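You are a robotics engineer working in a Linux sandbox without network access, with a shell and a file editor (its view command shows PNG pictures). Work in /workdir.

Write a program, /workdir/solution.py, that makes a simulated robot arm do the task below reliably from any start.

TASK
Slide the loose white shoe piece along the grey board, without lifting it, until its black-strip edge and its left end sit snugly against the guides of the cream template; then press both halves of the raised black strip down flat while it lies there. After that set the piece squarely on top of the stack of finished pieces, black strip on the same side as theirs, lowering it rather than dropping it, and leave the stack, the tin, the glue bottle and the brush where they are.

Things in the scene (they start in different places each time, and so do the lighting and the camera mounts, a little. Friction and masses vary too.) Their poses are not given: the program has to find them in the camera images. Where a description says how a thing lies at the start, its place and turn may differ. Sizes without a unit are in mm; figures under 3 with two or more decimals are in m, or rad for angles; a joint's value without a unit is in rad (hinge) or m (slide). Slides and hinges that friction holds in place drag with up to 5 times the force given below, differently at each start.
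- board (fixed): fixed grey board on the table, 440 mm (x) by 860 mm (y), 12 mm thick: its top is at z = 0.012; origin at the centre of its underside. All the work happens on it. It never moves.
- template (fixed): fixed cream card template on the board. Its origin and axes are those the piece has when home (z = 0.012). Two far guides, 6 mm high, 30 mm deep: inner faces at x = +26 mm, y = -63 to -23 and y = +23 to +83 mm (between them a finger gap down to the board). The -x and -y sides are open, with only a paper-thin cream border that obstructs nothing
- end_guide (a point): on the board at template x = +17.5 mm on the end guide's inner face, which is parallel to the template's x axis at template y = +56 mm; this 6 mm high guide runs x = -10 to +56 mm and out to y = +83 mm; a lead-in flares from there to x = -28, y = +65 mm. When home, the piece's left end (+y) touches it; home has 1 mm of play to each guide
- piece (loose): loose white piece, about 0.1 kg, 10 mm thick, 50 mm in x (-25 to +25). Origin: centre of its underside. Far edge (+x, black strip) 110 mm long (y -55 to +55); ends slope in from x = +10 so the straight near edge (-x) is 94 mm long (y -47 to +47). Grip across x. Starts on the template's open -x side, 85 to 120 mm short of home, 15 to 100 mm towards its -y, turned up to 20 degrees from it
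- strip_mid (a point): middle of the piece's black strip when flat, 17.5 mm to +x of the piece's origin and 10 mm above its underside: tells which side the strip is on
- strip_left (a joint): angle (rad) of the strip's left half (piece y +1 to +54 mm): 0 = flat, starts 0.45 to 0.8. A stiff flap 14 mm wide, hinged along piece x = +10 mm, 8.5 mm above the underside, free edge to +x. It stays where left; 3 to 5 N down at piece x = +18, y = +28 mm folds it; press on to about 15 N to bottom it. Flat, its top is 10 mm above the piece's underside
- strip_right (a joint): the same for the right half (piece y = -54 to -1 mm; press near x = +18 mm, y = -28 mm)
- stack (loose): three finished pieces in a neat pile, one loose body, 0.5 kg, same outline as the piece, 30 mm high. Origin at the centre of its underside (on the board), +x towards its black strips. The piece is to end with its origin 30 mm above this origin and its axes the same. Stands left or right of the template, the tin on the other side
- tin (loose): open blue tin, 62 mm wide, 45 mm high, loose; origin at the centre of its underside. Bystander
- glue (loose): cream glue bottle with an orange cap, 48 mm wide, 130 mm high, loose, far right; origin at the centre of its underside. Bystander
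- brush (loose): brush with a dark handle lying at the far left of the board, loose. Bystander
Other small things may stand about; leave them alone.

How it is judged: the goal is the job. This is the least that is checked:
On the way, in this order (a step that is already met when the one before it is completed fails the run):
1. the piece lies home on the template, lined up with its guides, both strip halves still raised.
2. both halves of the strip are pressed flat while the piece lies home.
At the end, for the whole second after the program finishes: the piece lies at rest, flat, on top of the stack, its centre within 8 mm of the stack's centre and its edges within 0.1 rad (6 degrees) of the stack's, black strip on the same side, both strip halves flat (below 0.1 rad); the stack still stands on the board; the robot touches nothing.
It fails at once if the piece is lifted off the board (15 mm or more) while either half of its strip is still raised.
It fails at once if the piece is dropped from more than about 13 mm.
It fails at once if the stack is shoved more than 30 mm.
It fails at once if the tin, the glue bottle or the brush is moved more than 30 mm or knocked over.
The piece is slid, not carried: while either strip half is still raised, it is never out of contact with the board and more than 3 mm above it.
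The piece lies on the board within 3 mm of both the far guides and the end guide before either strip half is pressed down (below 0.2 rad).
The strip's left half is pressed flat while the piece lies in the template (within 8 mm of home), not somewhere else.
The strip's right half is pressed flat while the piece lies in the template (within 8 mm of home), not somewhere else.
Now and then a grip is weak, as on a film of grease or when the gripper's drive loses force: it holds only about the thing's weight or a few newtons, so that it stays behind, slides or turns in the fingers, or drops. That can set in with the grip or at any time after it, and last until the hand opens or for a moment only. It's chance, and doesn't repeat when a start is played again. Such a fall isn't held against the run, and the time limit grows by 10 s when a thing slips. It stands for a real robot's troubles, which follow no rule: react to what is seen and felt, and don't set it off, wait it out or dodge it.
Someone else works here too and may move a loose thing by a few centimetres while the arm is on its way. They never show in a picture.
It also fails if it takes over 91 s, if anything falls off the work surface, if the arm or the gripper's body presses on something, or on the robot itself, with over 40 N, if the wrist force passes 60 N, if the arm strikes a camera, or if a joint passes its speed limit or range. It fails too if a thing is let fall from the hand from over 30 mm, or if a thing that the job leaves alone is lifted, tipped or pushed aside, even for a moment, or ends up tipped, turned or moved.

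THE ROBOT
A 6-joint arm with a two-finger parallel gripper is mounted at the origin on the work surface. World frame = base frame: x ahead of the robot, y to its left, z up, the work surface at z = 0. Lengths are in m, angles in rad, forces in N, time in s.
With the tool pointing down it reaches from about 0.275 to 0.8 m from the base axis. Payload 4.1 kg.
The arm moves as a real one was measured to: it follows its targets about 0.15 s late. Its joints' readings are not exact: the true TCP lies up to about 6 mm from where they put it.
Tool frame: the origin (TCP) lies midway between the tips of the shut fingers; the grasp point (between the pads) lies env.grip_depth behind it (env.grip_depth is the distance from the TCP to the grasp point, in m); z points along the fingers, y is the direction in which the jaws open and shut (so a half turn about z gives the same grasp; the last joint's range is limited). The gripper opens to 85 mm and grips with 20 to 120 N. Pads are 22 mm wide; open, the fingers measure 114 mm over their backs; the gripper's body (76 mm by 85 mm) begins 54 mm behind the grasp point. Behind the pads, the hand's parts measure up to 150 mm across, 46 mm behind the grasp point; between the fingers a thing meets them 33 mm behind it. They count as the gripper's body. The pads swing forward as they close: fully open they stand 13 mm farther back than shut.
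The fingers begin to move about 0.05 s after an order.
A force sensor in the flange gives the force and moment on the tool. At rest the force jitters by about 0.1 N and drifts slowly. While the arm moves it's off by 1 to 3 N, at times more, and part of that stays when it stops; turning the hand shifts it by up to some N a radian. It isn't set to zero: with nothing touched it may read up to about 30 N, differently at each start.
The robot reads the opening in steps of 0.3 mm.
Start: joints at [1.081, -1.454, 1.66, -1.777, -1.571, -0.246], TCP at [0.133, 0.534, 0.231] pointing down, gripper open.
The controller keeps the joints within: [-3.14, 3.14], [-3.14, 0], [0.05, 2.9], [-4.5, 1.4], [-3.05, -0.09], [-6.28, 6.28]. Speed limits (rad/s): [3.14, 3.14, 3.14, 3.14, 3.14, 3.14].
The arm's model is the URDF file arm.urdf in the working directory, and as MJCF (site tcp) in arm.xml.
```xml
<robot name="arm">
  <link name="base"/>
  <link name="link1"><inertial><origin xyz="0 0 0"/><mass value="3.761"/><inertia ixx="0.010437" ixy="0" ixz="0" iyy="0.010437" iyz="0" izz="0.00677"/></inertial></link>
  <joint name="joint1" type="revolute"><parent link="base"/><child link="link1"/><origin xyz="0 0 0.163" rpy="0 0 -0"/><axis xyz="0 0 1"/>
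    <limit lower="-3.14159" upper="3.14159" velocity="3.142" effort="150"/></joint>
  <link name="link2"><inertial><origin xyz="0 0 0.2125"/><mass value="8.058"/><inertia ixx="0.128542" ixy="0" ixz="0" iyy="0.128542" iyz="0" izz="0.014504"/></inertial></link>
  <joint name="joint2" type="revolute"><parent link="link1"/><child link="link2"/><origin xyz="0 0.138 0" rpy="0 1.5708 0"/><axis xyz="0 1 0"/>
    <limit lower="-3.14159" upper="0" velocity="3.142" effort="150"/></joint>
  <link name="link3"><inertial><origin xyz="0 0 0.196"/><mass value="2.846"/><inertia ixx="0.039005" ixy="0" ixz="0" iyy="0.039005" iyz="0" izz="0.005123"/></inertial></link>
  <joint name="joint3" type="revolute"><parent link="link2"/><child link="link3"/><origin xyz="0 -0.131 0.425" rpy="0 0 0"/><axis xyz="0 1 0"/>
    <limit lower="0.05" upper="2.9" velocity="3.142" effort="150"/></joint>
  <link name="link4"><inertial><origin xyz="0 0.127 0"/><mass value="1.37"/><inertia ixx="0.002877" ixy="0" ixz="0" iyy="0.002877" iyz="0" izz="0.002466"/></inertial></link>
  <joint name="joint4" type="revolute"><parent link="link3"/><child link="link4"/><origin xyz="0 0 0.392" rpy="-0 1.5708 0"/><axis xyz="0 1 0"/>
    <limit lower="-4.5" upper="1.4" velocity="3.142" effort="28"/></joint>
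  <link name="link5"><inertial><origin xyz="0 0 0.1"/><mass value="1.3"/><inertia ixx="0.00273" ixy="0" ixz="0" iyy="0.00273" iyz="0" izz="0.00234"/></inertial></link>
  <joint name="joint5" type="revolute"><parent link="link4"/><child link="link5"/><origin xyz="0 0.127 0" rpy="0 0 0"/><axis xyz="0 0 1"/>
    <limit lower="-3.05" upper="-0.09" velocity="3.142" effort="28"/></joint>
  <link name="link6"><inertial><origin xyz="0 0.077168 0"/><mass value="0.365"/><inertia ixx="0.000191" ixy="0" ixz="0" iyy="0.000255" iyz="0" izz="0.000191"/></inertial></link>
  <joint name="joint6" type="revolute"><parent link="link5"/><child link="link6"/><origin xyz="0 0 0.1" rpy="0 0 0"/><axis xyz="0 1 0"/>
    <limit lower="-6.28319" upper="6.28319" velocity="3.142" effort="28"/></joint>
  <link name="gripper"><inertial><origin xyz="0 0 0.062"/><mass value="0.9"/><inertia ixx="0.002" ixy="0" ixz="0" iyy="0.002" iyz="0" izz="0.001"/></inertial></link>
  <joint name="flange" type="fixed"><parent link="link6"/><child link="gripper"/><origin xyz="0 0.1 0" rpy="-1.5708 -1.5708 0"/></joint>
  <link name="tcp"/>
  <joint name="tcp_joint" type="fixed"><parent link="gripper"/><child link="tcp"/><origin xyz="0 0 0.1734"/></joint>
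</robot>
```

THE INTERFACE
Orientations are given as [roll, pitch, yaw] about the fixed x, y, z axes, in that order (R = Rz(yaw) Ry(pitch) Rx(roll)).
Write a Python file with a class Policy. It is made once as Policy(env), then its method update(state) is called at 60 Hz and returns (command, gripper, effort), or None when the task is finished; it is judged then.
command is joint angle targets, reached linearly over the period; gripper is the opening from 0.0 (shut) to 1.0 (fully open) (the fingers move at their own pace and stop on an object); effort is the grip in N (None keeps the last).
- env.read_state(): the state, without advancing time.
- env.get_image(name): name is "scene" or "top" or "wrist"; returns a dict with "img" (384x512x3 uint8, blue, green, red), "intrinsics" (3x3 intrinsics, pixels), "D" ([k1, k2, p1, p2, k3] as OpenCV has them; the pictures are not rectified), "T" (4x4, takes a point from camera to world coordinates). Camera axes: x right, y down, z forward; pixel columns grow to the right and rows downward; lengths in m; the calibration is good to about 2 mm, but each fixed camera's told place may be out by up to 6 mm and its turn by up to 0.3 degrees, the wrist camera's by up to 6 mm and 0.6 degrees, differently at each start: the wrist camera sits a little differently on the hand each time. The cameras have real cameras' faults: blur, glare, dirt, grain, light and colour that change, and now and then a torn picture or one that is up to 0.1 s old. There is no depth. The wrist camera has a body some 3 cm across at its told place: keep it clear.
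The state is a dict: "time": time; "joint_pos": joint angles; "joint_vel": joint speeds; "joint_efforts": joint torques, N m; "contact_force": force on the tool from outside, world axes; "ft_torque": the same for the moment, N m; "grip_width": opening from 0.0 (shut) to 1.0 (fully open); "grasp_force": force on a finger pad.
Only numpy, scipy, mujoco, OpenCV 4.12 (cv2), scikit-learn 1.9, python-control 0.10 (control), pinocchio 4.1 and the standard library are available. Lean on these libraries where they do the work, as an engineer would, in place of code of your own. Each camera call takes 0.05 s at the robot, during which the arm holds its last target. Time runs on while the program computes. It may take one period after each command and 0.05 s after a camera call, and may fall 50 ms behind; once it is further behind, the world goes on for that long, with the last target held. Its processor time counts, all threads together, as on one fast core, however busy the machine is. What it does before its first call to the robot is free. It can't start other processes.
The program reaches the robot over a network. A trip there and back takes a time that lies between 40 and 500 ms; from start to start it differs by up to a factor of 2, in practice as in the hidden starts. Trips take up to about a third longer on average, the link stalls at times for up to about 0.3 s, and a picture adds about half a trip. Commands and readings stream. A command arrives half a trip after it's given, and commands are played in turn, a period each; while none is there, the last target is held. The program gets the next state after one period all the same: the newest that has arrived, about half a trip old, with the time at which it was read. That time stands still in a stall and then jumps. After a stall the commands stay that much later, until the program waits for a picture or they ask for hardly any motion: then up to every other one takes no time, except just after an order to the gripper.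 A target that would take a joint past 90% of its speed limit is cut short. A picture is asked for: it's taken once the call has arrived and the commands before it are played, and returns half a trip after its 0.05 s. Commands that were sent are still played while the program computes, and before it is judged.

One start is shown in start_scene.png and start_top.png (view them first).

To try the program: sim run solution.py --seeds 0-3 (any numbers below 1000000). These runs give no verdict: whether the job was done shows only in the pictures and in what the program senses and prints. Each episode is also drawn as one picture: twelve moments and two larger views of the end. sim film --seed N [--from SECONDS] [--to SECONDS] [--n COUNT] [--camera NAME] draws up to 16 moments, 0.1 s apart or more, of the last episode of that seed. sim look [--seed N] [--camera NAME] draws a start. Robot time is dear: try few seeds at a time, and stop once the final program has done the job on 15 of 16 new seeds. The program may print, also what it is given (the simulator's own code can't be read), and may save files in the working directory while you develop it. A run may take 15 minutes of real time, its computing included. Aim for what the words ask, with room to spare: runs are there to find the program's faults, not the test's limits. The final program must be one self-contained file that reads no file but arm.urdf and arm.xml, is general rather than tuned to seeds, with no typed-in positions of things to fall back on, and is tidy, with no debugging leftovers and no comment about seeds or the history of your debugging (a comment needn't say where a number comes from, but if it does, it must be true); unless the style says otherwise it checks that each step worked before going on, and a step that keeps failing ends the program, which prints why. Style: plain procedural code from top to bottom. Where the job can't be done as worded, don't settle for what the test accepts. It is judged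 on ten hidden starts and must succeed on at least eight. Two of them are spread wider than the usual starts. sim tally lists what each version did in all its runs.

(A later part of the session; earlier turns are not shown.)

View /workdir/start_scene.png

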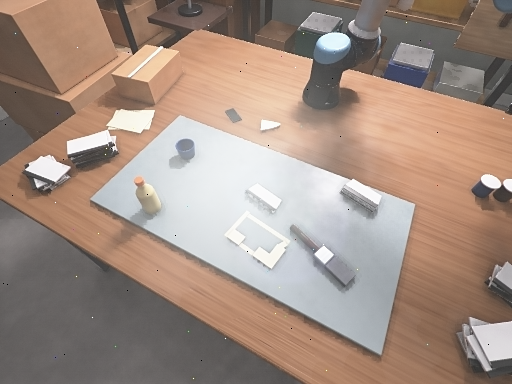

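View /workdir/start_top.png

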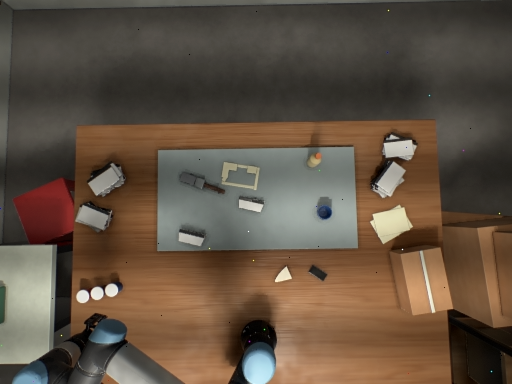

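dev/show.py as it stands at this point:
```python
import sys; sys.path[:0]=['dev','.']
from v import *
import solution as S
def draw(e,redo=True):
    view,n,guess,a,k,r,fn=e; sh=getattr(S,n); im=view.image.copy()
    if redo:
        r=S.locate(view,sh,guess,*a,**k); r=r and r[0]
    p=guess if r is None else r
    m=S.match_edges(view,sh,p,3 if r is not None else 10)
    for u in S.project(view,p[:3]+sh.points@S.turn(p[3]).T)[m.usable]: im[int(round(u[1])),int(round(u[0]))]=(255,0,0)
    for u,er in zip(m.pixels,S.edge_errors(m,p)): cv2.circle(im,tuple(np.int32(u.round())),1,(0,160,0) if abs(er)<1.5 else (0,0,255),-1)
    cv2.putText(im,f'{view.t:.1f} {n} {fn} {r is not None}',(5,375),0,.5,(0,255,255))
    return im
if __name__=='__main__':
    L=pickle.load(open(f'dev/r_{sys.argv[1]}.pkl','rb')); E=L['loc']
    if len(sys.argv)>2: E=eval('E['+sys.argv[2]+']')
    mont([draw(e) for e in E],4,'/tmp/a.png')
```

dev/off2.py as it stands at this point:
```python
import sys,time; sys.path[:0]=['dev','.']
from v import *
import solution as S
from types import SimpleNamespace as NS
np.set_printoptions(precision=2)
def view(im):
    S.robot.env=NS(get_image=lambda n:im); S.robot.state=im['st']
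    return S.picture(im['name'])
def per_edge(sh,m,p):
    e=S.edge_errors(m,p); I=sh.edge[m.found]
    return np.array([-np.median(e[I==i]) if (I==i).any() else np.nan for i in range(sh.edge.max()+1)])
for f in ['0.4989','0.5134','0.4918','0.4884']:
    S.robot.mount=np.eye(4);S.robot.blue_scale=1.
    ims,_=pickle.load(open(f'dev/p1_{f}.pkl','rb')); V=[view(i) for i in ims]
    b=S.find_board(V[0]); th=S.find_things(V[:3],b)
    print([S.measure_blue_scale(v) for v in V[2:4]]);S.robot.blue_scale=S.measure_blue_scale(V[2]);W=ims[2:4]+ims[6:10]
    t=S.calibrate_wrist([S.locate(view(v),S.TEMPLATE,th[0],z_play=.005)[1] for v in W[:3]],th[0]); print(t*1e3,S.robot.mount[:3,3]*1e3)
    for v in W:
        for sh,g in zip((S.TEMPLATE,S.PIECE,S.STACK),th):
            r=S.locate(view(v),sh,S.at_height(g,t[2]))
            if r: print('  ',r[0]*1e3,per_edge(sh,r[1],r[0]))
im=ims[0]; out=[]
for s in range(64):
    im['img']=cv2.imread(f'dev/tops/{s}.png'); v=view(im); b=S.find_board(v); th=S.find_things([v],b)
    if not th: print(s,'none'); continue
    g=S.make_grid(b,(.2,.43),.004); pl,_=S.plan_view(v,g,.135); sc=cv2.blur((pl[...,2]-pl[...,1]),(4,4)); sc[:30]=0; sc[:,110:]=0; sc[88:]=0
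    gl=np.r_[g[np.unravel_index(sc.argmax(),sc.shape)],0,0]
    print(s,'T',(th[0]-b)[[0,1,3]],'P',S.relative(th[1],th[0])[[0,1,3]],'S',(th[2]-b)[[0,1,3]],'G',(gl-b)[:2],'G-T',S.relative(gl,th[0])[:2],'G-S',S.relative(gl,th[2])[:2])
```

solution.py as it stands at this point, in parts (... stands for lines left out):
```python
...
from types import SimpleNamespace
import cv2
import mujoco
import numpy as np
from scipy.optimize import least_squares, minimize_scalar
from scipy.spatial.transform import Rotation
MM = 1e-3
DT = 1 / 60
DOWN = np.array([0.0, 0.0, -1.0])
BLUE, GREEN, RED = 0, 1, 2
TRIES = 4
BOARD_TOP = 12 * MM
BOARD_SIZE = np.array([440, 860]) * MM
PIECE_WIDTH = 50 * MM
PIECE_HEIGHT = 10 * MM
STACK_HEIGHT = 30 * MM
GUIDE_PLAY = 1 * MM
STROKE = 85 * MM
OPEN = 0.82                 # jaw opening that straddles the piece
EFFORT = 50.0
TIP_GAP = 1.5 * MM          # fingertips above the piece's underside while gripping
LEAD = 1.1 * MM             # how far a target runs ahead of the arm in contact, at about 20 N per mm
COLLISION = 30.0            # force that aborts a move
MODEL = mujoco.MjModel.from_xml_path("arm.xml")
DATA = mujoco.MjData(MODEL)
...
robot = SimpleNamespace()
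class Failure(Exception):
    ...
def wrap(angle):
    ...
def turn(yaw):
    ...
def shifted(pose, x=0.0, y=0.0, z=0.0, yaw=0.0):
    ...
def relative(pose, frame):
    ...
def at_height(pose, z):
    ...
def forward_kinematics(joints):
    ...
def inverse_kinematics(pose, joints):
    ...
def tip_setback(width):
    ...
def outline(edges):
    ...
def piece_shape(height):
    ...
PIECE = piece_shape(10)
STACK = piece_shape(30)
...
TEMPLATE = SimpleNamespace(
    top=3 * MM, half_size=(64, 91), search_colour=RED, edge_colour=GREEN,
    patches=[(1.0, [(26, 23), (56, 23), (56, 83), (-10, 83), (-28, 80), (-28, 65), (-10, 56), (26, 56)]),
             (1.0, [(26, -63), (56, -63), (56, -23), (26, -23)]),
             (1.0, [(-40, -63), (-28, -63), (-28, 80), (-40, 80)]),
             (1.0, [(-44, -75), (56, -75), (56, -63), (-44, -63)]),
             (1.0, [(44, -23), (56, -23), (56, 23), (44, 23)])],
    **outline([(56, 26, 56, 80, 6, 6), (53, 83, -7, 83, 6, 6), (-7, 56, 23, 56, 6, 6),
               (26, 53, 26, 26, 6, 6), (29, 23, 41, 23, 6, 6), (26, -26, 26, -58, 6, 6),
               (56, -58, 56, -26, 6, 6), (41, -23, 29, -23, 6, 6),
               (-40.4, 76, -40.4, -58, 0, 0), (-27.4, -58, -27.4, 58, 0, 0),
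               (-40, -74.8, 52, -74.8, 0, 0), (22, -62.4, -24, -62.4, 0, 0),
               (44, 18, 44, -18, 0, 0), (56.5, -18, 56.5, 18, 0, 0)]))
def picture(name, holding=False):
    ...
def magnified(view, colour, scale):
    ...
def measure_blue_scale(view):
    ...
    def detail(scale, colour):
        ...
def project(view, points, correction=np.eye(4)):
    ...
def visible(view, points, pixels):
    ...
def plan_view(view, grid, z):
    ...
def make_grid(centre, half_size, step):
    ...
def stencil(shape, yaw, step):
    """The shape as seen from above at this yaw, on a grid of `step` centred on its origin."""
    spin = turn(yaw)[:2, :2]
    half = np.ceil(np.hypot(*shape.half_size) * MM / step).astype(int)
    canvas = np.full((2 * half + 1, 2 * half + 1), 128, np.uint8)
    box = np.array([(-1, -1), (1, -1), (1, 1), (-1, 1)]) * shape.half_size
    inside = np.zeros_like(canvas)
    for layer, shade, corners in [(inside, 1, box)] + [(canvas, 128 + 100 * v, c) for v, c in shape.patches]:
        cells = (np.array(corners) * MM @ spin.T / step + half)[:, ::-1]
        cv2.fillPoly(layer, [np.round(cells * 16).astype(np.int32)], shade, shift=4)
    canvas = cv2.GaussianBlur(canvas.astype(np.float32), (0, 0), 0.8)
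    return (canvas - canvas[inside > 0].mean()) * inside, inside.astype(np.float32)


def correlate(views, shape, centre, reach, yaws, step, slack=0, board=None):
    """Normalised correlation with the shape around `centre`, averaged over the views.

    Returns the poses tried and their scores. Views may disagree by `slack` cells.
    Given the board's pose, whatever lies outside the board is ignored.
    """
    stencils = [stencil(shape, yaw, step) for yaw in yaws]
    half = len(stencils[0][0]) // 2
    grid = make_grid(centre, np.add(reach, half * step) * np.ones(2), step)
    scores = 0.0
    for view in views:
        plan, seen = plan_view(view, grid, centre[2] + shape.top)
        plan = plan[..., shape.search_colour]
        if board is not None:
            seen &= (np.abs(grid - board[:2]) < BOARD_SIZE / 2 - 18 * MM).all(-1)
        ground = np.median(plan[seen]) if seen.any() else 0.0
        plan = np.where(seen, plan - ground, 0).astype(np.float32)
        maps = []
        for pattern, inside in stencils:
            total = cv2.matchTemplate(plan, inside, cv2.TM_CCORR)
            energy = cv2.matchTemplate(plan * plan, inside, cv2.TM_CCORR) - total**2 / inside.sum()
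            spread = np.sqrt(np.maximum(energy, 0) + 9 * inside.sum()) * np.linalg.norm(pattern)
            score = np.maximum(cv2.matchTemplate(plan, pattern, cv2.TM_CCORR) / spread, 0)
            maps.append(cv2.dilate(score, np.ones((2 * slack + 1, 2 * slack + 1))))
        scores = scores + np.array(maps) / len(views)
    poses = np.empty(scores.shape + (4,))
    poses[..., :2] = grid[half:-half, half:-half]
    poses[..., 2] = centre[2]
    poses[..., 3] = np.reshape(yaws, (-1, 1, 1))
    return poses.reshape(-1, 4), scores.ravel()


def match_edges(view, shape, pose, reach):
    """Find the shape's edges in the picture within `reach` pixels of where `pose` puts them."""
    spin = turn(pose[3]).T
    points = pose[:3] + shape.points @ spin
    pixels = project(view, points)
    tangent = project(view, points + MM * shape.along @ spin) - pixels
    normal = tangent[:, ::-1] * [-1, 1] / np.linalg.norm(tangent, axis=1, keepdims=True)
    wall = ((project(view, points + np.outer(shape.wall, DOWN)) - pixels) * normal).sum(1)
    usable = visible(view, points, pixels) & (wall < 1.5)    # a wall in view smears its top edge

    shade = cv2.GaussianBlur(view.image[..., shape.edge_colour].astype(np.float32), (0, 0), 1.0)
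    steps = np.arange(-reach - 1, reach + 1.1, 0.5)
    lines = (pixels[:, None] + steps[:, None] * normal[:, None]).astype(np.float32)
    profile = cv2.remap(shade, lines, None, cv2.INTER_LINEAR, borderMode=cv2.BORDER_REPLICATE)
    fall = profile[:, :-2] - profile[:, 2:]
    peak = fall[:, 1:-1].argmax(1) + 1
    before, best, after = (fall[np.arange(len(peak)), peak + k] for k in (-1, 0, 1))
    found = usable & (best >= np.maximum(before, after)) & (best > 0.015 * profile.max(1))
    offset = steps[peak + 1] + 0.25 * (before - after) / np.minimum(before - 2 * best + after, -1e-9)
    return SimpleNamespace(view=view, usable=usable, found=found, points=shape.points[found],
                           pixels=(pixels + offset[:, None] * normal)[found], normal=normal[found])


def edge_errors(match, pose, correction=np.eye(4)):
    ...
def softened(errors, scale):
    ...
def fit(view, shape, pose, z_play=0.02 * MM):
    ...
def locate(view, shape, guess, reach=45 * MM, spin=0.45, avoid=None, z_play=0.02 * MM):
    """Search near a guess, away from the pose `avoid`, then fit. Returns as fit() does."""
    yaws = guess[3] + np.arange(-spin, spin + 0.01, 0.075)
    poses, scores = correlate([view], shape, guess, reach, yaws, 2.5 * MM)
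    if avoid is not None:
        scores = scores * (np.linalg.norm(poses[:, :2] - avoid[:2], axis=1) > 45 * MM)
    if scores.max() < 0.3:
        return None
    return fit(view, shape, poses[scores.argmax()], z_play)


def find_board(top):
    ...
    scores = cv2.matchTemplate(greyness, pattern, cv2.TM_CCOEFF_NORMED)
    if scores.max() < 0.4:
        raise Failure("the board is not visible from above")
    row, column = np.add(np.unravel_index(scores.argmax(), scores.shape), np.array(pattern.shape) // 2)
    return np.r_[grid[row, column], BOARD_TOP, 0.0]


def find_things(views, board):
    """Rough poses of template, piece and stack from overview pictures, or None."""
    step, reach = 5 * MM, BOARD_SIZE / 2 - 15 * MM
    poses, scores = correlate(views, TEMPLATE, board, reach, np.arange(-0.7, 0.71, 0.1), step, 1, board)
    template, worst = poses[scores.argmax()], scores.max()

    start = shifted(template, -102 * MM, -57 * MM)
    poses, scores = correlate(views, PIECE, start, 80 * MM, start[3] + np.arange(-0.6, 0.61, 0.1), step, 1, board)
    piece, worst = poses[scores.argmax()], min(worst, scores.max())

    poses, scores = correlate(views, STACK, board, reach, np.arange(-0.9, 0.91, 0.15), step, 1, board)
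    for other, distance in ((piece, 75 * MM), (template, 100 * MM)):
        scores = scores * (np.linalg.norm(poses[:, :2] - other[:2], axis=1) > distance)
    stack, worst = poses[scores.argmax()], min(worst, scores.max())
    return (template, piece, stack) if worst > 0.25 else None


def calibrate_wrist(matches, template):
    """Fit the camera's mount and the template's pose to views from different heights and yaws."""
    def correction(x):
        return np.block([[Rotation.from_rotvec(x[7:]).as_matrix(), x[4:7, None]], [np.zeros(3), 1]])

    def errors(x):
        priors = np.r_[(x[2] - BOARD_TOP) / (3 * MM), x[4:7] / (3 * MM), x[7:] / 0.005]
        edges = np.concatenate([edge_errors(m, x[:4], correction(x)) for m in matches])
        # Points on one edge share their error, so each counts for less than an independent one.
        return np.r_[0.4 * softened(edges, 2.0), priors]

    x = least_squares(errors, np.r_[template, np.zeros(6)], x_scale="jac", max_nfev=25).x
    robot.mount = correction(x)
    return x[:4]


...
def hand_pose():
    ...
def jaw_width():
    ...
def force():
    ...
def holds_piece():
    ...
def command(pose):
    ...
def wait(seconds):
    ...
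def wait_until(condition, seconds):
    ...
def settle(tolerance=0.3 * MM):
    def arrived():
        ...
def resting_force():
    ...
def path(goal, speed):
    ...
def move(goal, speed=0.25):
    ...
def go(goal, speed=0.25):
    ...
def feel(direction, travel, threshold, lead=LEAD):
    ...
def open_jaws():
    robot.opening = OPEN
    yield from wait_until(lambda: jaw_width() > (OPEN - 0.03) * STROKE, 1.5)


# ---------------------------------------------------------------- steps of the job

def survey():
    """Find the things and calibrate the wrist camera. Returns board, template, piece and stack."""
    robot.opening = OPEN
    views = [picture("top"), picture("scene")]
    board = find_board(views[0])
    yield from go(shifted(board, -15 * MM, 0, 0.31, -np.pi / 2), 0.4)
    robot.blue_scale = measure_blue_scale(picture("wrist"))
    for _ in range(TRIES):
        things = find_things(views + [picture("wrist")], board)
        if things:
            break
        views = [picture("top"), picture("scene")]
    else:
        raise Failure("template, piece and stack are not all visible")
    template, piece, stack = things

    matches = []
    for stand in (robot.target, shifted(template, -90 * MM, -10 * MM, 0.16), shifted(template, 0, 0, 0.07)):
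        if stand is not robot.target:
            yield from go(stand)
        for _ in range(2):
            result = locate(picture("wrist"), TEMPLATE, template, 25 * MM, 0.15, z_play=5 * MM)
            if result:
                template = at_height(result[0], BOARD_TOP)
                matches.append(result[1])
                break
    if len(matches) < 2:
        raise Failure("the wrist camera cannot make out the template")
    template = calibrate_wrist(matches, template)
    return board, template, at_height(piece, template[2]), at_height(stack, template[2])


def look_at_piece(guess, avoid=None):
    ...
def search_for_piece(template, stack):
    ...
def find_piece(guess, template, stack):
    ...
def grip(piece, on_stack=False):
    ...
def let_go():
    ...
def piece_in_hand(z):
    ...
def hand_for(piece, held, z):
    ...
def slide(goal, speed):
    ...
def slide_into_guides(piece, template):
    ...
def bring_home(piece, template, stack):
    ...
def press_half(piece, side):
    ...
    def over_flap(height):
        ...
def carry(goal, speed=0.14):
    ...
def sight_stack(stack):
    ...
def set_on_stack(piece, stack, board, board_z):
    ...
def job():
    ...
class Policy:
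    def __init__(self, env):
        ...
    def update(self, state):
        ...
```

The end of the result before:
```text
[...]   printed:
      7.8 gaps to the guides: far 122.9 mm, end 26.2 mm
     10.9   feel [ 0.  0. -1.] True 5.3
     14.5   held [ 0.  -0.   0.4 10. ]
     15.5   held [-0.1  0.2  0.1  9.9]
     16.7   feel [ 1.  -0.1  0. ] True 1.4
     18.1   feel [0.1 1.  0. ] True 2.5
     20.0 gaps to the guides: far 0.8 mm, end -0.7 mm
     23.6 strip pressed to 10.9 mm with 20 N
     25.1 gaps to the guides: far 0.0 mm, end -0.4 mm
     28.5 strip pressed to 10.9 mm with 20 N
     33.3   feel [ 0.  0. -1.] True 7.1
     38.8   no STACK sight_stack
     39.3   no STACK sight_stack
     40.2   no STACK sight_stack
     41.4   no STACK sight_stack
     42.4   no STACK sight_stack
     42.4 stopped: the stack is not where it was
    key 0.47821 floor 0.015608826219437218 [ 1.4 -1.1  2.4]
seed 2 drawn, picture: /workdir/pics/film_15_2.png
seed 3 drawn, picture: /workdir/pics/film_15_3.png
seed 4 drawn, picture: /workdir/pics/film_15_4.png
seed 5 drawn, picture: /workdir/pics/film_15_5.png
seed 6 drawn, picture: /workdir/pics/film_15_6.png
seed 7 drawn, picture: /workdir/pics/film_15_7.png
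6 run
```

```bash
cd /workdir; cat > dev/stk.py <<'E'
import sys; sys.path[:0]=['dev','.']
from show import *
import glob
o=[]
for k in sys.argv[1:]:
    L=pickle.load(open(f'dev/r_{k}.pkl','rb')); E=[e for e in L['loc'] if e[1]=='STACK']
    for e in E[:1]+E[2:4]:
        v,n,g=e[:3]; p,s=S.correlate([v],S.STACK,g,.045,g[3]+np.arange(-.45,.46,.075),.0025); print(k,s.max(),S.relative(p[s.argmax()],g)*1e3)
        o.append(draw(e))
mont(o,4,'/tmp/a.png')
E
python dev/stk.py 0.50587 0.49137 0.51854 0.47821
```

View /tmp/a.png

```text
0.50587 0.57271296 [ 16.32  23.37   0.   225.  ]
0.50587 0.5778519 [ 16.32  23.37   0.   225.  ]
0.50587 0.460757 [ 13.2   25.02   0.   300.  ]
0.49137 0.5011365 [-1.26 25.09  0.    0.  ]
0.49137 0.1689996 [ 21.41 -24.58   0.   450.  ]
0.49137 0.6018658 [-0.89 22.62  0.    0.  ]
0.51854 0.5223244 [ -13.76   14.72    0.   -450.  ]
0.51854 0.468883 [ -27.18   13.64    0.   -375.  ]
0.51854 0.6076029 [ -17.06   20.98    0.   -450.  ]
0.47821 0.49912035 [ 0.83 27.94  0.    0.  ]
0.47821 0.34834543 [ -48.    33.2    0.  -450. ]
0.47821 0.5869311 [ 1.58 22.99  0.    0.  ]
```

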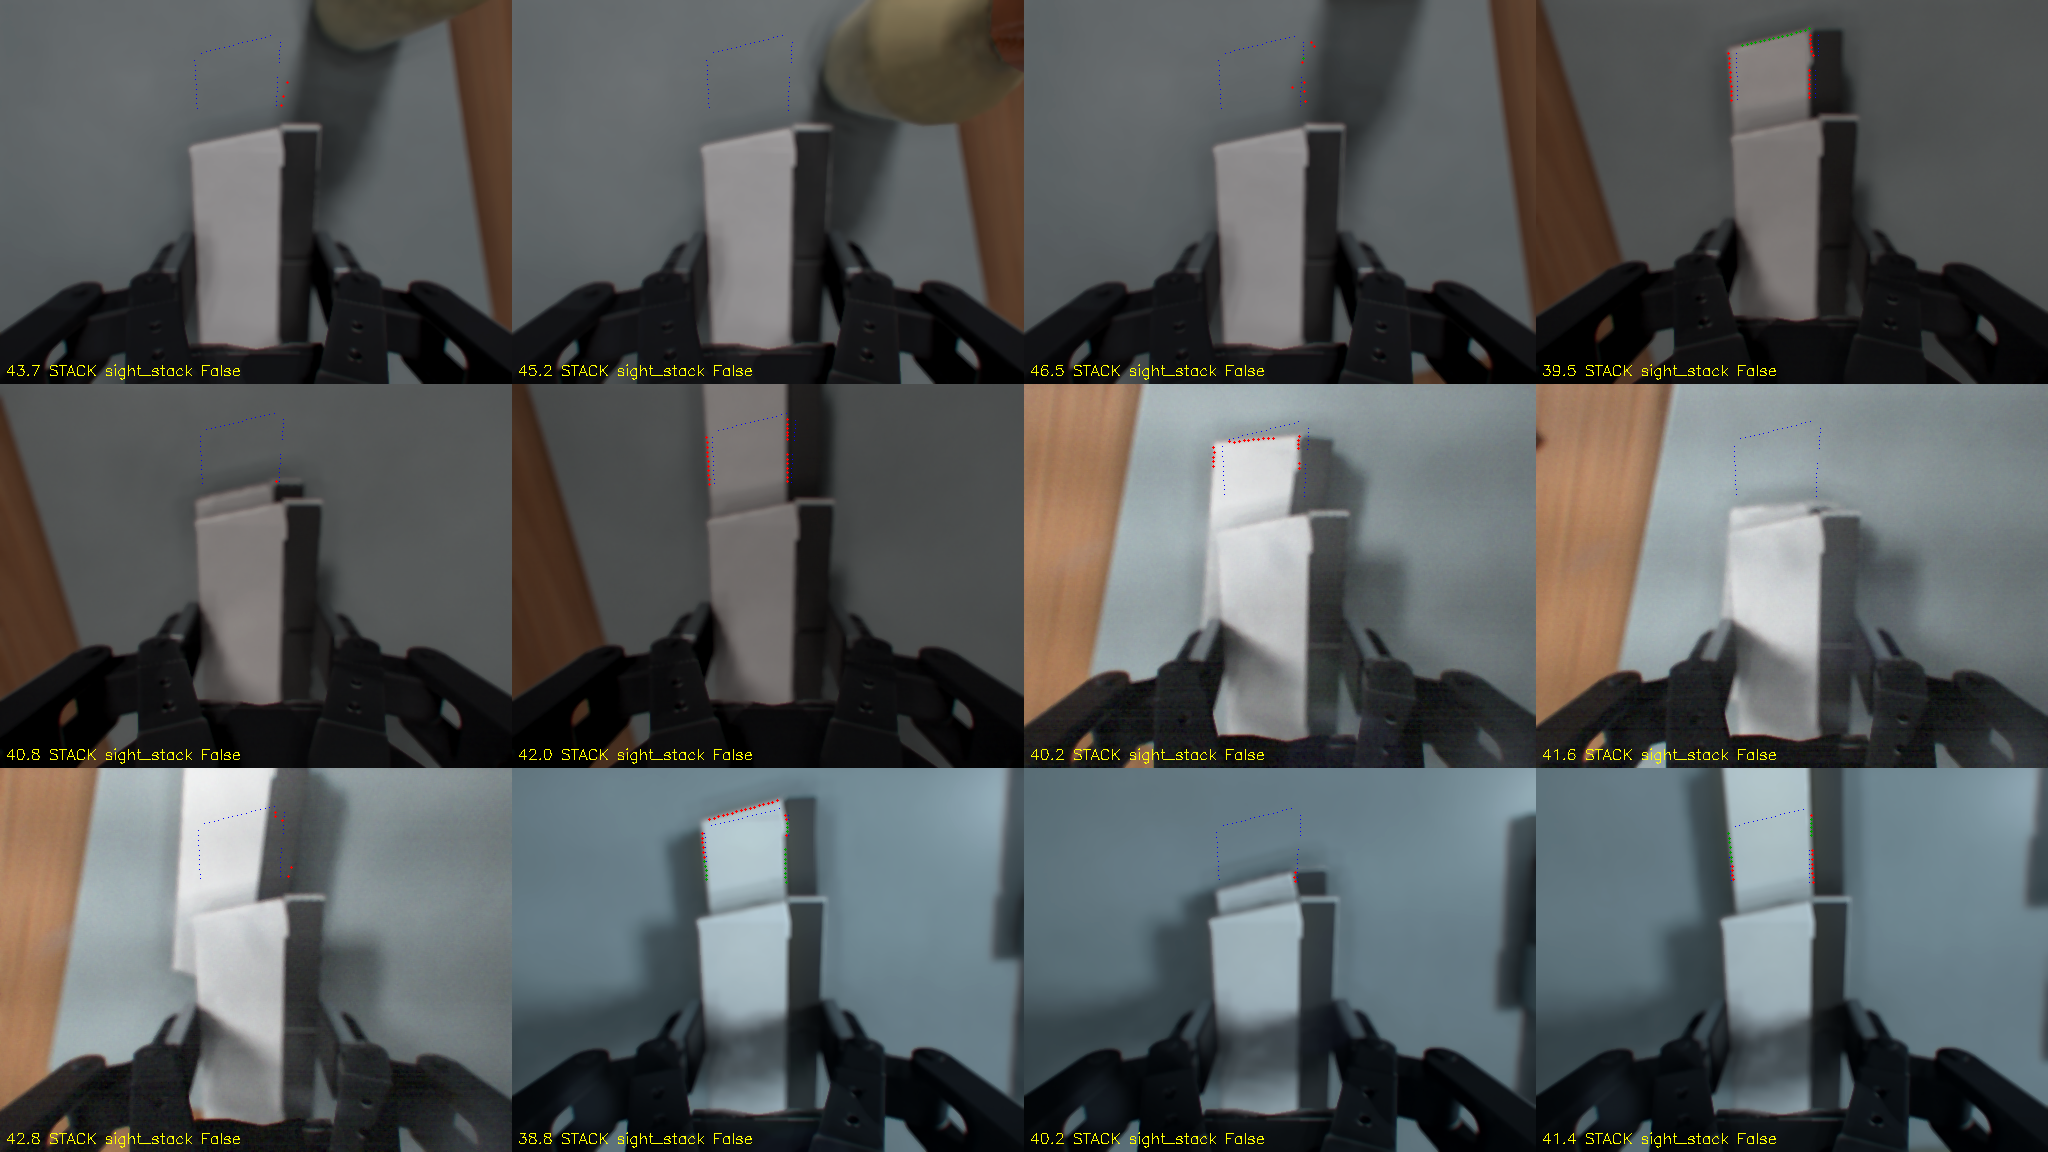

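```bash
cd /workdir; python - <<'E'
s=open('solution.py').read()
def rep(a,b):
    global s
    assert s.count(a)==1,a
    s=s.replace(a,b)
def between(a,b,t):
    global s
    i=s.index(a); j=s.index(b,i); s=s[:i]+t+s[j:]
between("        ground = np.median(plan[seen])","    poses = np.empty",'''        seen = seen.astype(np.float32)
        plan = (plan - (plan * seen).sum() / (seen.sum() + 1)) * seen
        maps = []
        for pattern, inside in stencils:
            count, a, aa, b, bb, ab = (cv2.matchTemplate(x, y, cv2.TM_CCORR) for x, y in (
                (seen, inside), (plan, inside), (plan**2, inside), (seen, pattern), (seen, pattern**2), (plan, pattern)))
            count = np.maximum(count, 1)
            # Only what is in view counts; the added variances keep blank patches from scoring.
            spread = np.sqrt(np.abs((aa - a * a / count + 16 * count) * (bb - b * b / count + 100 * count)))
            score = np.clip((ab - a * b / count) / spread, 0, 1) * np.minimum(count / inside.sum() / 0.15, 1)
            score *= 0.85 + 0.15 * count / inside.sum()
            maps.append(cv2.dilate(score, np.ones((2 * slack + 1, 2 * slack + 1))))
        scores = scores + np.array(maps) / len(views)
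''')
open('solution.py','w').write(s)
E
cat > dev/surv.py <<'E'
import sys,time; sys.path[:0]=['dev','.']
from show import *
import glob
o=[]
for f in sorted(glob.glob('dev/r_*.pkl')):
    L=pickle.load(open(f,'rb')); V=[L['views'][i] for i in (0,1,3)]; b=S.find_board(V[0])
    t=time.process_time(); th=S.find_things(V,b); print(f,time.process_time()-t)
    for sh in (S.TEMPLATE,S.STACK):
      R=[S.correlate([v],sh,b,S.BOARD_SIZE/2-.015,np.arange(-.9,.91,.15 if sh is S.STACK else .1),.005,1,b) for v in V]
      p=R[0][0]; s=sum(r[1] for r in R)/3
      for _ in range(2 if sh is S.TEMPLATE else 4):
        k=s.argmax(); print('   ',p[k],s[k].round(2),np.array([r[1][k] for r in R])); s=s*(np.linalg.norm(p[:,:2]-p[k,:2],axis=1)>.06)
    if '0.50587' in f: mont([v.image for v in V],3,'/tmp/a.png')
    for e in L['loc']:
        t=time.process_time(); r=S.locate(e[0],getattr(S,e[1]),e[2],*e[3],**e[4])
        if (r is None)!=(e[5] is None) or r is None: print('     ',e[1],e[6],e[5] is not None,'->',r and r[0]*1e3,round(time.process_time()-t,2))
E
python dev/surv.py
```

View /tmp/a.png

```text
dev/r_0.47821.pkl 0.11394712799999995
    [ 0.59 -0.05  0.01 -0.1 ] 0.84 [0.86 0.81 0.84]
    [ 0.45 -0.29  0.01 -0.6 ] 0.42 [0.4  0.42 0.43]
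    [ 0.57  0.22  0.01 -0.15] 0.82 [0.82 0.8  0.82]
    [ 0.67 -0.19  0.01 -0.9 ] 0.74 [0.72 0.74 0.76]
    [ 0.49 -0.06  0.01  0.15] 0.74 [0.83 0.64 0.74]
    [0.69 0.14 0.01 0.15] 0.68 [0.69 0.63 0.72]
      STACK sight_stack False -> [ 569.07  224.24   14.64 -118.58] 0.05
      STACK sight_stack False -> [ 568.96  224.15   14.64 -122.14] 0.05
      STACK sight_stack False -> None 0.04
      STACK sight_stack False -> None 0.04
      STACK sight_stack False -> None 0.04
dev/r_0.48142.pkl 0.11196383599999993
    [0.56 0.1  0.01 0.2 ] 0.8 [0.82 0.79 0.78]
    [ 0.51 -0.3   0.01 -0.6 ] 0.43 [0.38 0.41 0.5 ]
    [0.52 0.27 0.01 0.  ] 0.84 [0.9  0.79 0.85]
    [0.47 0.03 0.01 0.15] 0.74 [0.74 0.62 0.86]
    [0.46 0.09 0.01 0.3 ] 0.53 [0.57 0.41 0.61]
    [ 0.52  0.33  0.01 -0.15] 0.52 [0.51 0.34 0.71]
      PIECE piece_in_hand False -> None 0.02
      PIECE piece_in_hand False -> None 0.02
dev/r_0.48247.pkl 0.11741948000000013
    [ 0.61  0.14  0.01 -0.2 ] 0.75 [0.82 0.72 0.72]
    [0.5  0.4  0.01 0.2 ] 0.39 [0.39 0.41 0.36]
    [ 0.51  0.09  0.01 -0.45] 0.86 [0.89 0.85 0.84]
    [0.57 0.36 0.01 0.  ] 0.77 [0.92 0.9  0.48]
    [ 0.47 -0.28  0.01 -0.9 ] 0.6 [0.48 0.7  0.61]
    [0.73 0.21 0.01 0.45] 0.58 [0.59 0.48 0.68]
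dev/r_0.49137.pkl 0.12330445400000034
    [ 0.59  0.01  0.01 -0.1 ] 0.81 [0.83 0.81 0.79]
    [0.46 0.33 0.01 0.9 ] 0.44 [0.4  0.44 0.48]
    [ 0.49 -0.22  0.01 -0.15] 0.9 [0.93 0.91 0.87]
    [ 0.48 -0.04  0.01 -0.45] 0.9 [0.9  0.89 0.9 ]
    [ 0.45 -0.1   0.01 -0.45] 0.62 [0.57 0.54 0.74]
    [ 0.5   0.01  0.01 -0.45] 0.61 [0.54 0.65 0.63]
      STACK sight_stack False -> [ 483.57 -217.54   12.68 -148.04] 0.05
      STACK sight_stack False -> [ 483.6  -217.52   12.68 -148.27] 0.05
      STACK sight_stack False -> None 0.04
      STACK sight_stack False -> None 0.05
      STACK sight_stack False -> None 0.05
dev/r_0.49285.pkl 0.12117203399999976
    [ 0.68  0.01  0.01 -0.2 ] 0.82 [0.85 0.8  0.8 ]
    [ 0.51  0.31  0.01 -0.1 ] 0.41 [0.4  0.29 0.55]
    [ 0.52 -0.21  0.01 -0.15] 0.91 [0.91 0.91 0.89]
    [ 0.58 -0.02  0.01 -0.45] 0.88 [0.9  0.86 0.88]
    [ 0.7   0.19  0.01 -0.15] 0.66 [0.68 0.62 0.66]
    [ 0.6   0.04  0.01 -0.45] 0.6 [0.59 0.63 0.57]
dev/r_0.49892.pkl 0.12487790700000012
    [ 0.63 -0.06  0.01 -0.2 ] 0.8 [0.84 0.77 0.8 ]
    [ 0.77 -0.21  0.01  0.9 ] 0.41 [0.55 0.3  0.4 ]
    [ 0.62 -0.22  0.01 -0.3 ] 0.91 [0.92 0.89 0.93]
    [ 0.54 -0.06  0.01  0.  ] 0.9 [0.89 0.91 0.89]
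    [0.73 0.17 0.01 0.  ] 0.62 [0.67 0.59 0.59]
    [ 0.64 -0.16  0.01 -0.45] 0.6 [0.59 0.61 0.61]
      PIECE piece_in_hand False -> None 0.02
      PIECE piece_in_hand False -> None 0.02
dev/r_0.50587.pkl 0.12122915400000078
    [ 0.59  0.09  0.01 -0.  ] 0.83 [0.87 0.82 0.81]
    [ 0.42  0.05  0.01 -0.1 ] 0.42 [0.39 0.37 0.48]
    [ 0.48  0.01  0.01 -0.15] 0.78 [0.85 0.72 0.77]
    [ 0.72 -0.2   0.01 -0.45] 0.65 [0.75 0.5  0.71]
    [ 0.7  -0.26  0.01 -0.3 ] 0.6 [0.63 0.5  0.67]
    [ 0.75 -0.15  0.01 -0.6 ] 0.59 [0.55 0.6  0.6 ]
      STACK sight_stack False -> None 0.04
      STACK sight_stack False -> None 0.04
      STACK sight_stack False -> None 0.04
      STACK sight_stack False -> None 0.04
      STACK sight_stack False -> None 0.04
dev/r_0.51854.pkl 0.11234338700000013
    [ 0.61  0.01  0.01 -0.  ] 0.78 [0.8  0.78 0.77]
    [ 0.47 -0.29  0.01  0.1 ] 0.39 [0.29 0.25 0.63]
    [ 0.53 -0.04  0.01 -0.15] 0.81 [0.86 0.74 0.85]
    [ 0.46 -0.28  0.01  0.15] 0.76 [0.79 0.89 0.58]
    [0.72 0.11 0.01 0.15] 0.6 [0.63 0.48 0.7 ]
    [0.48 0.28 0.01 0.9 ] 0.57 [0.51 0.63 0.58]
      STACK sight_stack False -> [ 450.95 -279.93   16.21  175.27] 0.05
      STACK sight_stack False -> [ 450.98 -279.97   16.21  175.01] 0.05
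      STACK sight_stack False -> None 0.04
      STACK sight_stack False -> None 0.05
      STACK sight_stack False -> None 0.05
```

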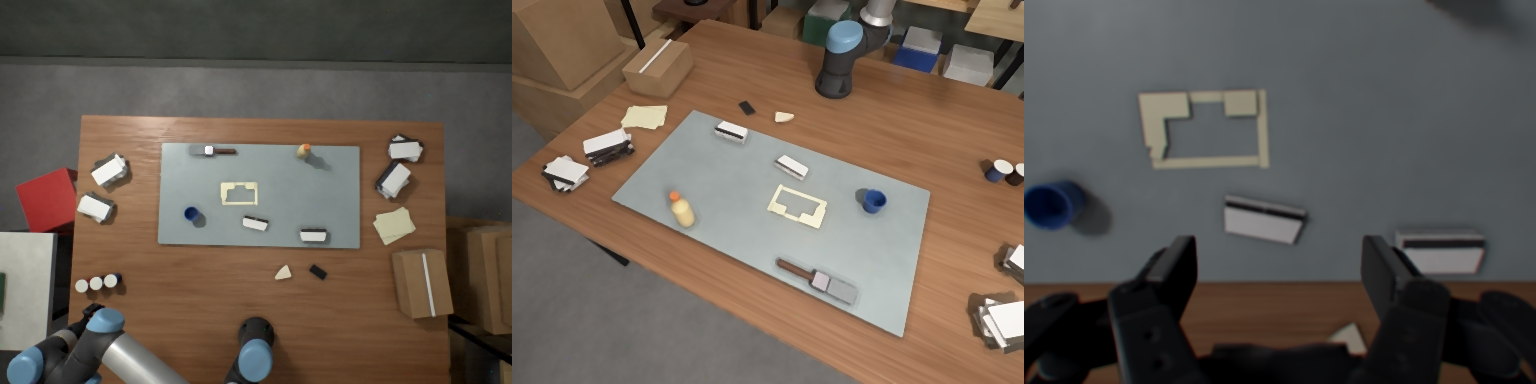

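```bash
cd /workdir; python - <<'E'
s=open('solution.py').read()
def rep(a,b):
    global s
    assert s.count(a)==1,a
    s=s.replace(a,b)
def between(a,b,t):
    global s
    i=s.index(a); j=s.index(b,i); s=s[:i]+t+s[j:]
rep('''    canvas = cv2.GaussianBlur(canvas.astype(np.float32), (0, 0), 0.8)
    return (canvas - canvas[inside > 0].mean()) * inside, inside.astype(np.float32)''',
'''    pattern = cv2.GaussianBlur(canvas.astype(np.float32), (0, 0), 0.8) - 128
    return pattern * inside, inside.astype(np.float32)''')
between("def correlate(","def match_edges",'''def contrast_with_board(plan, seen, step):
    """How much brighter each cell is than the board around it; zero where it is not seen."""
    level = np.median(plan[seen]) if seen.any() else 0
    filled = np.where(seen, plan, level).astype(np.uint8)
    ground = cv2.medianBlur(filled, int(0.09 / step) * 2 + 1)
    return ((plan - ground) * seen).astype(np.float32)


def correlate(views, shape, centre, reach, yaws, step, slack=0, board=None):
    """Normalised correlation with the shape around `centre`, over what the views show of it.

    Returns the poses tried and their scores. Views may disagree by `slack` cells.
    Given the board's pose, whatever lies outside the board is ignored.
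    """
    stencils = [stencil(shape, yaw, step) for yaw in yaws]
    half = len(stencils[0][0]) // 2
    grid = make_grid(centre, np.add(reach, half * step) * np.ones(2), step)
    scores = weights = 0.0
    for view in views:
        plan, seen = plan_view(view, grid, centre[2] + shape.top)
        if board is not None:
            seen &= (np.abs(grid - board[:2]) < BOARD_SIZE / 2 - 12 * MM).all(-1)
        plan = contrast_with_board(plan[..., shape.search_colour], seen, step)
        seen = seen.astype(np.float32)
        maps, shares = [], []
        for pattern, inside in stencils:
            product = cv2.matchTemplate(plan, pattern, cv2.TM_CCORR)
            plan_energy = cv2.matchTemplate(plan**2 + NOISE**2, inside, cv2.TM_CCORR)
            pattern_energy = np.maximum(cv2.matchTemplate(seen, pattern**2, cv2.TM_CCORR), 1e4)
            score = np.maximum(product, 0) / np.sqrt(plan_energy * pattern_energy)
            maps.append(cv2.dilate(score, np.ones((2 * slack + 1, 2 * slack + 1))))
            shares.append(pattern_energy / (pattern**2).sum())
        scores, weights = scores + np.multiply(maps, shares), weights + np.array(shares)
    poses = np.empty(scores.shape + (4,))
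    poses[..., :2] = grid[half:-half, half:-half]
    poses[..., 2] = centre[2]
    poses[..., 3] = np.reshape(yaws, (-1, 1, 1))
    return poses.reshape(-1, 4), (scores / (weights + 0.04 * len(views))).ravel()


''')
rep("TRIES = 4\n","NOISE = 3.0                 # grey levels that mean nothing\nTRIES = 4\n")
between("def find_things(","def calibrate_wrist",'''def apart(poses, other, distance):
    return np.linalg.norm(poses[:, :2] - other[:2], axis=1) > distance


def find_things(views, board):
    """Rough poses of the template, the piece and the likeliest stacks from overview pictures, or None."""
    step, reach = 5 * MM, BOARD_SIZE / 2 - 15 * MM
    poses, scores = correlate(views, TEMPLATE, board, reach, np.arange(-0.7, 0.71, 0.1), step, 1, board)
    template, worst = poses[scores.argmax()], scores.max()

    start = shifted(template, -102 * MM, -57 * MM)    # the middle of where the piece may start
    poses, scores = correlate(views, PIECE, start, 80 * MM, start[3] + np.arange(-0.6, 0.61, 0.1), step, 1, board)
    piece, worst = poses[scores.argmax()], min(worst, scores.max())

    poses, scores = correlate(views, STACK, board, reach, np.arange(-0.9, 0.91, 0.15), step, 1, board)
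    scores = scores * apart(poses, piece, 75 * MM) * apart(poses, template, 100 * MM)
    worst, stacks = min(worst, scores.max()), []
    for _ in range(TRIES):
        stacks.append(poses[scores.argmax()])
        scores = scores * apart(poses, stacks[-1], 70 * MM)
    return (template, piece, stacks) if worst > 0.25 else None


''')
rep("(np.linalg.norm(poses[:, :2] - avoid[:2], axis=1) > 45 * MM)","apart(poses, avoid, 45 * MM)")
rep('''    template, piece, stack = things

    matches = []
    for stand in (robot.target, shifted(template, -90 * MM, -10 * MM, 0.16), shifted(template, 0, 0, 0.07)):
        if stand is not robot.target:
            yield from go(stand)
        for _ in range(2):
            result = locate(picture("wrist"), TEMPLATE, template, 25 * MM, 0.15, z_play=5 * MM)
            if result:
                template = at_height(result[0], BOARD_TOP)
                matches.append(result[1])
                break
    if len(matches) < 2:
''','''    template, piece, stacks = things
    sightings = [sight(TEMPLATE, template, 25 * MM, 0.15)]

    for guess in stacks:
        yield from go(shifted(guess, 0, -30 * MM, 0.16))
        stack = sight(STACK, guess, 45 * MM, 0.45)
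        if stack:
            break
    else:
        raise Failure("the stack is not visible")

    for x, z in ((-90 * MM, 0.16), (0, 0.07)):
        yield from go(shifted(template, x, 0, z))
        sightings.append(sight(TEMPLATE, template, 25 * MM, 0.15))
    matches = [sighting[1] for sighting in sightings if sighting]
    if len(matches) < 2:
''')
rep("at_height(stack, template[2])","at_height(stack[0], template[2])")
rep('''def survey():''','''def sight(shape, guess, reach, spin):
    """Locate a thing with the wrist camera before it is calibrated, allowing for one bad picture."""
    return (locate(picture("wrist"), shape, guess, reach, spin, z_play=5 * MM)
            or locate(picture("wrist"), shape, guess, reach, spin, z_play=5 * MM))


def survey():''')
open('solution.py','w').write(s)
E
python dev/surv.py; cat > dev/tops.py <<'E'
import sys; sys.path[:0]=['dev','.']
from show import *
L=pickle.load(open('dev/r_0.49892.pkl','rb')); v=L['views'][0]; o=[]
for s in range(64):
    v.image=cv2.medianBlur(cv2.imread(f'dev/tops/{s}.png'),3); b=S.find_board(v); th=S.find_things([v],b); im=v.image.copy()
    if th:
      for p,c in zip((th[0],th[1],th[2][0]),((0,0,255),(0,255,0),(255,0,255))):
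        cv2.polylines(im,[np.int32(S.project(v,np.array([S.shifted(p,x,y,.01)[:3] for x,y in ((-.03,-.06),(.03,-.06),(.03,.06),(-.03,.06))])))],True,c)
    o.append(im[130:270,140:380])
mont(o,8,'/tmp/a.png')
E
python dev/tops.py
```

View /tmp/a.png

```text
dev/r_0.47821.pkl 0.09226359100000003
    [ 0.59 -0.05  0.01 -0.1 ] 0.87 [0.87 0.86 0.87]
    [ 0.51 -0.04  0.01 -0.1 ] 0.46 [0.44 0.49 0.43]
    [ 0.57  0.23  0.01 -0.15] 0.79 [0.79 0.82 0.77]
    [ 0.49 -0.06  0.01  0.15] 0.74 [0.8  0.68 0.73]
    [ 0.57  0.29  0.01 -0.15] 0.53 [0.49 0.51 0.59]
    [0.79 0.08 0.01 0.15] 0.53 [0.81 0.77 0.  ]
      PIECE look_at_piece True -> None 0.04
      PIECE look_at_piece True -> None 0.03
      STACK sight_stack False -> [ 569.    224.22   14.64 -121.14] 0.03
      STACK sight_stack False -> [ 568.96  224.15   14.64 -122.14] 0.03
      STACK sight_stack False -> None 0.02
      STACK sight_stack False -> None 0.02
      STACK sight_stack False -> None 0.03
dev/r_0.48142.pkl 0.087550778
    [0.56 0.1  0.01 0.2 ] 0.78 [0.79 0.7  0.86]
    [ 0.42  0.26  0.01 -0.9 ] 0.54 [0.32 0.52 0.79]
    [0.51 0.28 0.01 0.  ] 0.83 [0.87 0.79 0.85]
    [0.47 0.03 0.01 0.15] 0.71 [0.65 0.64 0.85]
    [ 0.52  0.34  0.01 -0.15] 0.57 [0.48 0.49 0.73]
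    [ 0.51  0.22  0.01 -0.3 ] 0.52 [0.49 0.51 0.57]
      PIECE piece_in_hand False -> None 0.02
      PIECE piece_in_hand False -> None 0.02
dev/r_0.48247.pkl 0.08413915400000027
    [ 0.61  0.14  0.01 -0.2 ] 0.8 [0.87 0.8  0.74]
    [ 0.43  0.07  0.01 -0.4 ] 0.56 [0.47 0.65 0.56]
    [ 0.51  0.09  0.01 -0.45] 0.82 [0.87 0.82 0.77]
    [ 0.53  0.14  0.01 -0.45] 0.55 [0.52 0.62 0.51]
    [ 0.48  0.03  0.01 -0.45] 0.55 [0.55 0.55 0.54]
    [0.58 0.36 0.01 0.  ] 0.54 [0.8  0.79 0.04]
dev/r_0.49137.pkl 0.0874436580000002
    [ 0.59  0.01  0.01 -0.1 ] 0.84 [0.86 0.83 0.83]
    [0.43 0.23 0.01 0.9 ] 0.52 [0.54 0.39 0.62]
    [ 0.49 -0.22  0.01 -0.15] 0.84 [0.88 0.87 0.78]
    [ 0.48 -0.04  0.01 -0.45] 0.84 [0.85 0.85 0.82]
    [ 0.45 -0.09  0.01 -0.45] 0.58 [0.57 0.51 0.68]
    [ 0.48 -0.28  0.01 -0.3 ] 0.57 [0.5  0.56 0.65]
      STACK sight_stack False -> [ 483.57 -217.54   12.68 -148.04] 0.03
      STACK sight_stack False -> [ 483.6  -217.52   12.68 -148.27] 0.03
      STACK sight_stack False -> None 0.02
      STACK sight_stack False -> None 0.03
      STACK sight_stack False -> None 0.03
dev/r_0.49285.pkl 0.08961227900000024
    [ 0.68  0.01  0.01 -0.2 ] 0.84 [0.86 0.84 0.83]
    [ 0.65  0.34  0.01 -0.2 ] 0.57 [0.48 0.57 0.67]
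    [ 0.52 -0.21  0.01 -0.15] 0.86 [0.88 0.87 0.82]
    [ 0.58 -0.02  0.01 -0.45] 0.84 [0.86 0.83 0.83]
    [ 0.6   0.04  0.01 -0.45] 0.58 [0.56 0.63 0.56]
    [ 0.53 -0.15  0.01 -0.15] 0.55 [0.56 0.56 0.52]
dev/r_0.49892.pkl 0.0914887099999997
    [ 0.63 -0.06  0.01 -0.2 ] 0.82 [0.84 0.81 0.81]
    [0.44 0.18 0.01 0.9 ] 0.61 [0.56 0.63 0.64]
    [ 0.62 -0.22  0.01 -0.3 ] 0.85 [0.87 0.83 0.86]
    [ 0.54 -0.06  0.01  0.  ] 0.84 [0.86 0.85 0.81]
    [ 0.63 -0.16  0.01 -0.15] 0.58 [0.6  0.52 0.62]
    [ 0.54 -0.12  0.01  0.  ] 0.52 [0.58 0.53 0.45]
      PIECE piece_in_hand False -> None 0.02
      PIECE piece_in_hand False -> None 0.02
dev/r_0.50587.pkl 0.09126128999999938
    [ 0.58  0.09  0.01 -0.  ] 0.85 [0.88 0.85 0.84]
    [ 0.71  0.35  0.01 -0.6 ] 0.62 [0.62 0.59 0.67]
    [ 0.48  0.02  0.01 -0.15] 0.77 [0.81 0.73 0.77]
    [0.79 0.37 0.01 0.  ] 0.57 [0.87 0.85 0.  ]
    [ 0.74  0.27  0.01 -0.15] 0.57 [0.44 0.52 0.75]
    [0.74 0.2  0.01 0.3 ] 0.52 [0.4  0.39 0.76]
      STACK sight_stack False -> None 0.02
      STACK sight_stack False -> None 0.02
      STACK sight_stack False -> None 0.02
      STACK sight_stack False -> None 0.02
      STACK sight_stack False -> None 0.02
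dev/r_0.51854.pkl 0.08857744799999967
    [ 0.61  0.01  0.01 -0.  ] 0.74 [0.79 0.75 0.67]
    [ 0.39 -0.15  0.01  0.4 ] 0.55 [0.44 0.47 0.75]
    [ 0.53 -0.03  0.01 -0.15] 0.78 [0.82 0.69 0.83]
    [ 0.46 -0.27  0.01  0.3 ] 0.75 [0.8  0.83 0.61]
    [ 0.47 -0.33  0.01  0.15] 0.5 [0.59 0.62 0.29]
    [ 0.54  0.03  0.01 -0.15] 0.5 [0.48 0.49 0.54]
      STACK sight_stack False -> [ 450.94 -279.91   16.21  175.33] 0.03
      STACK sight_stack False -> [ 450.96 -279.96   16.21  176.3 ] 0.03
      STACK sight_stack False -> None 0.02
      STACK sight_stack False -> None 0.03
      STACK sight_stack False -> None 0.03
```

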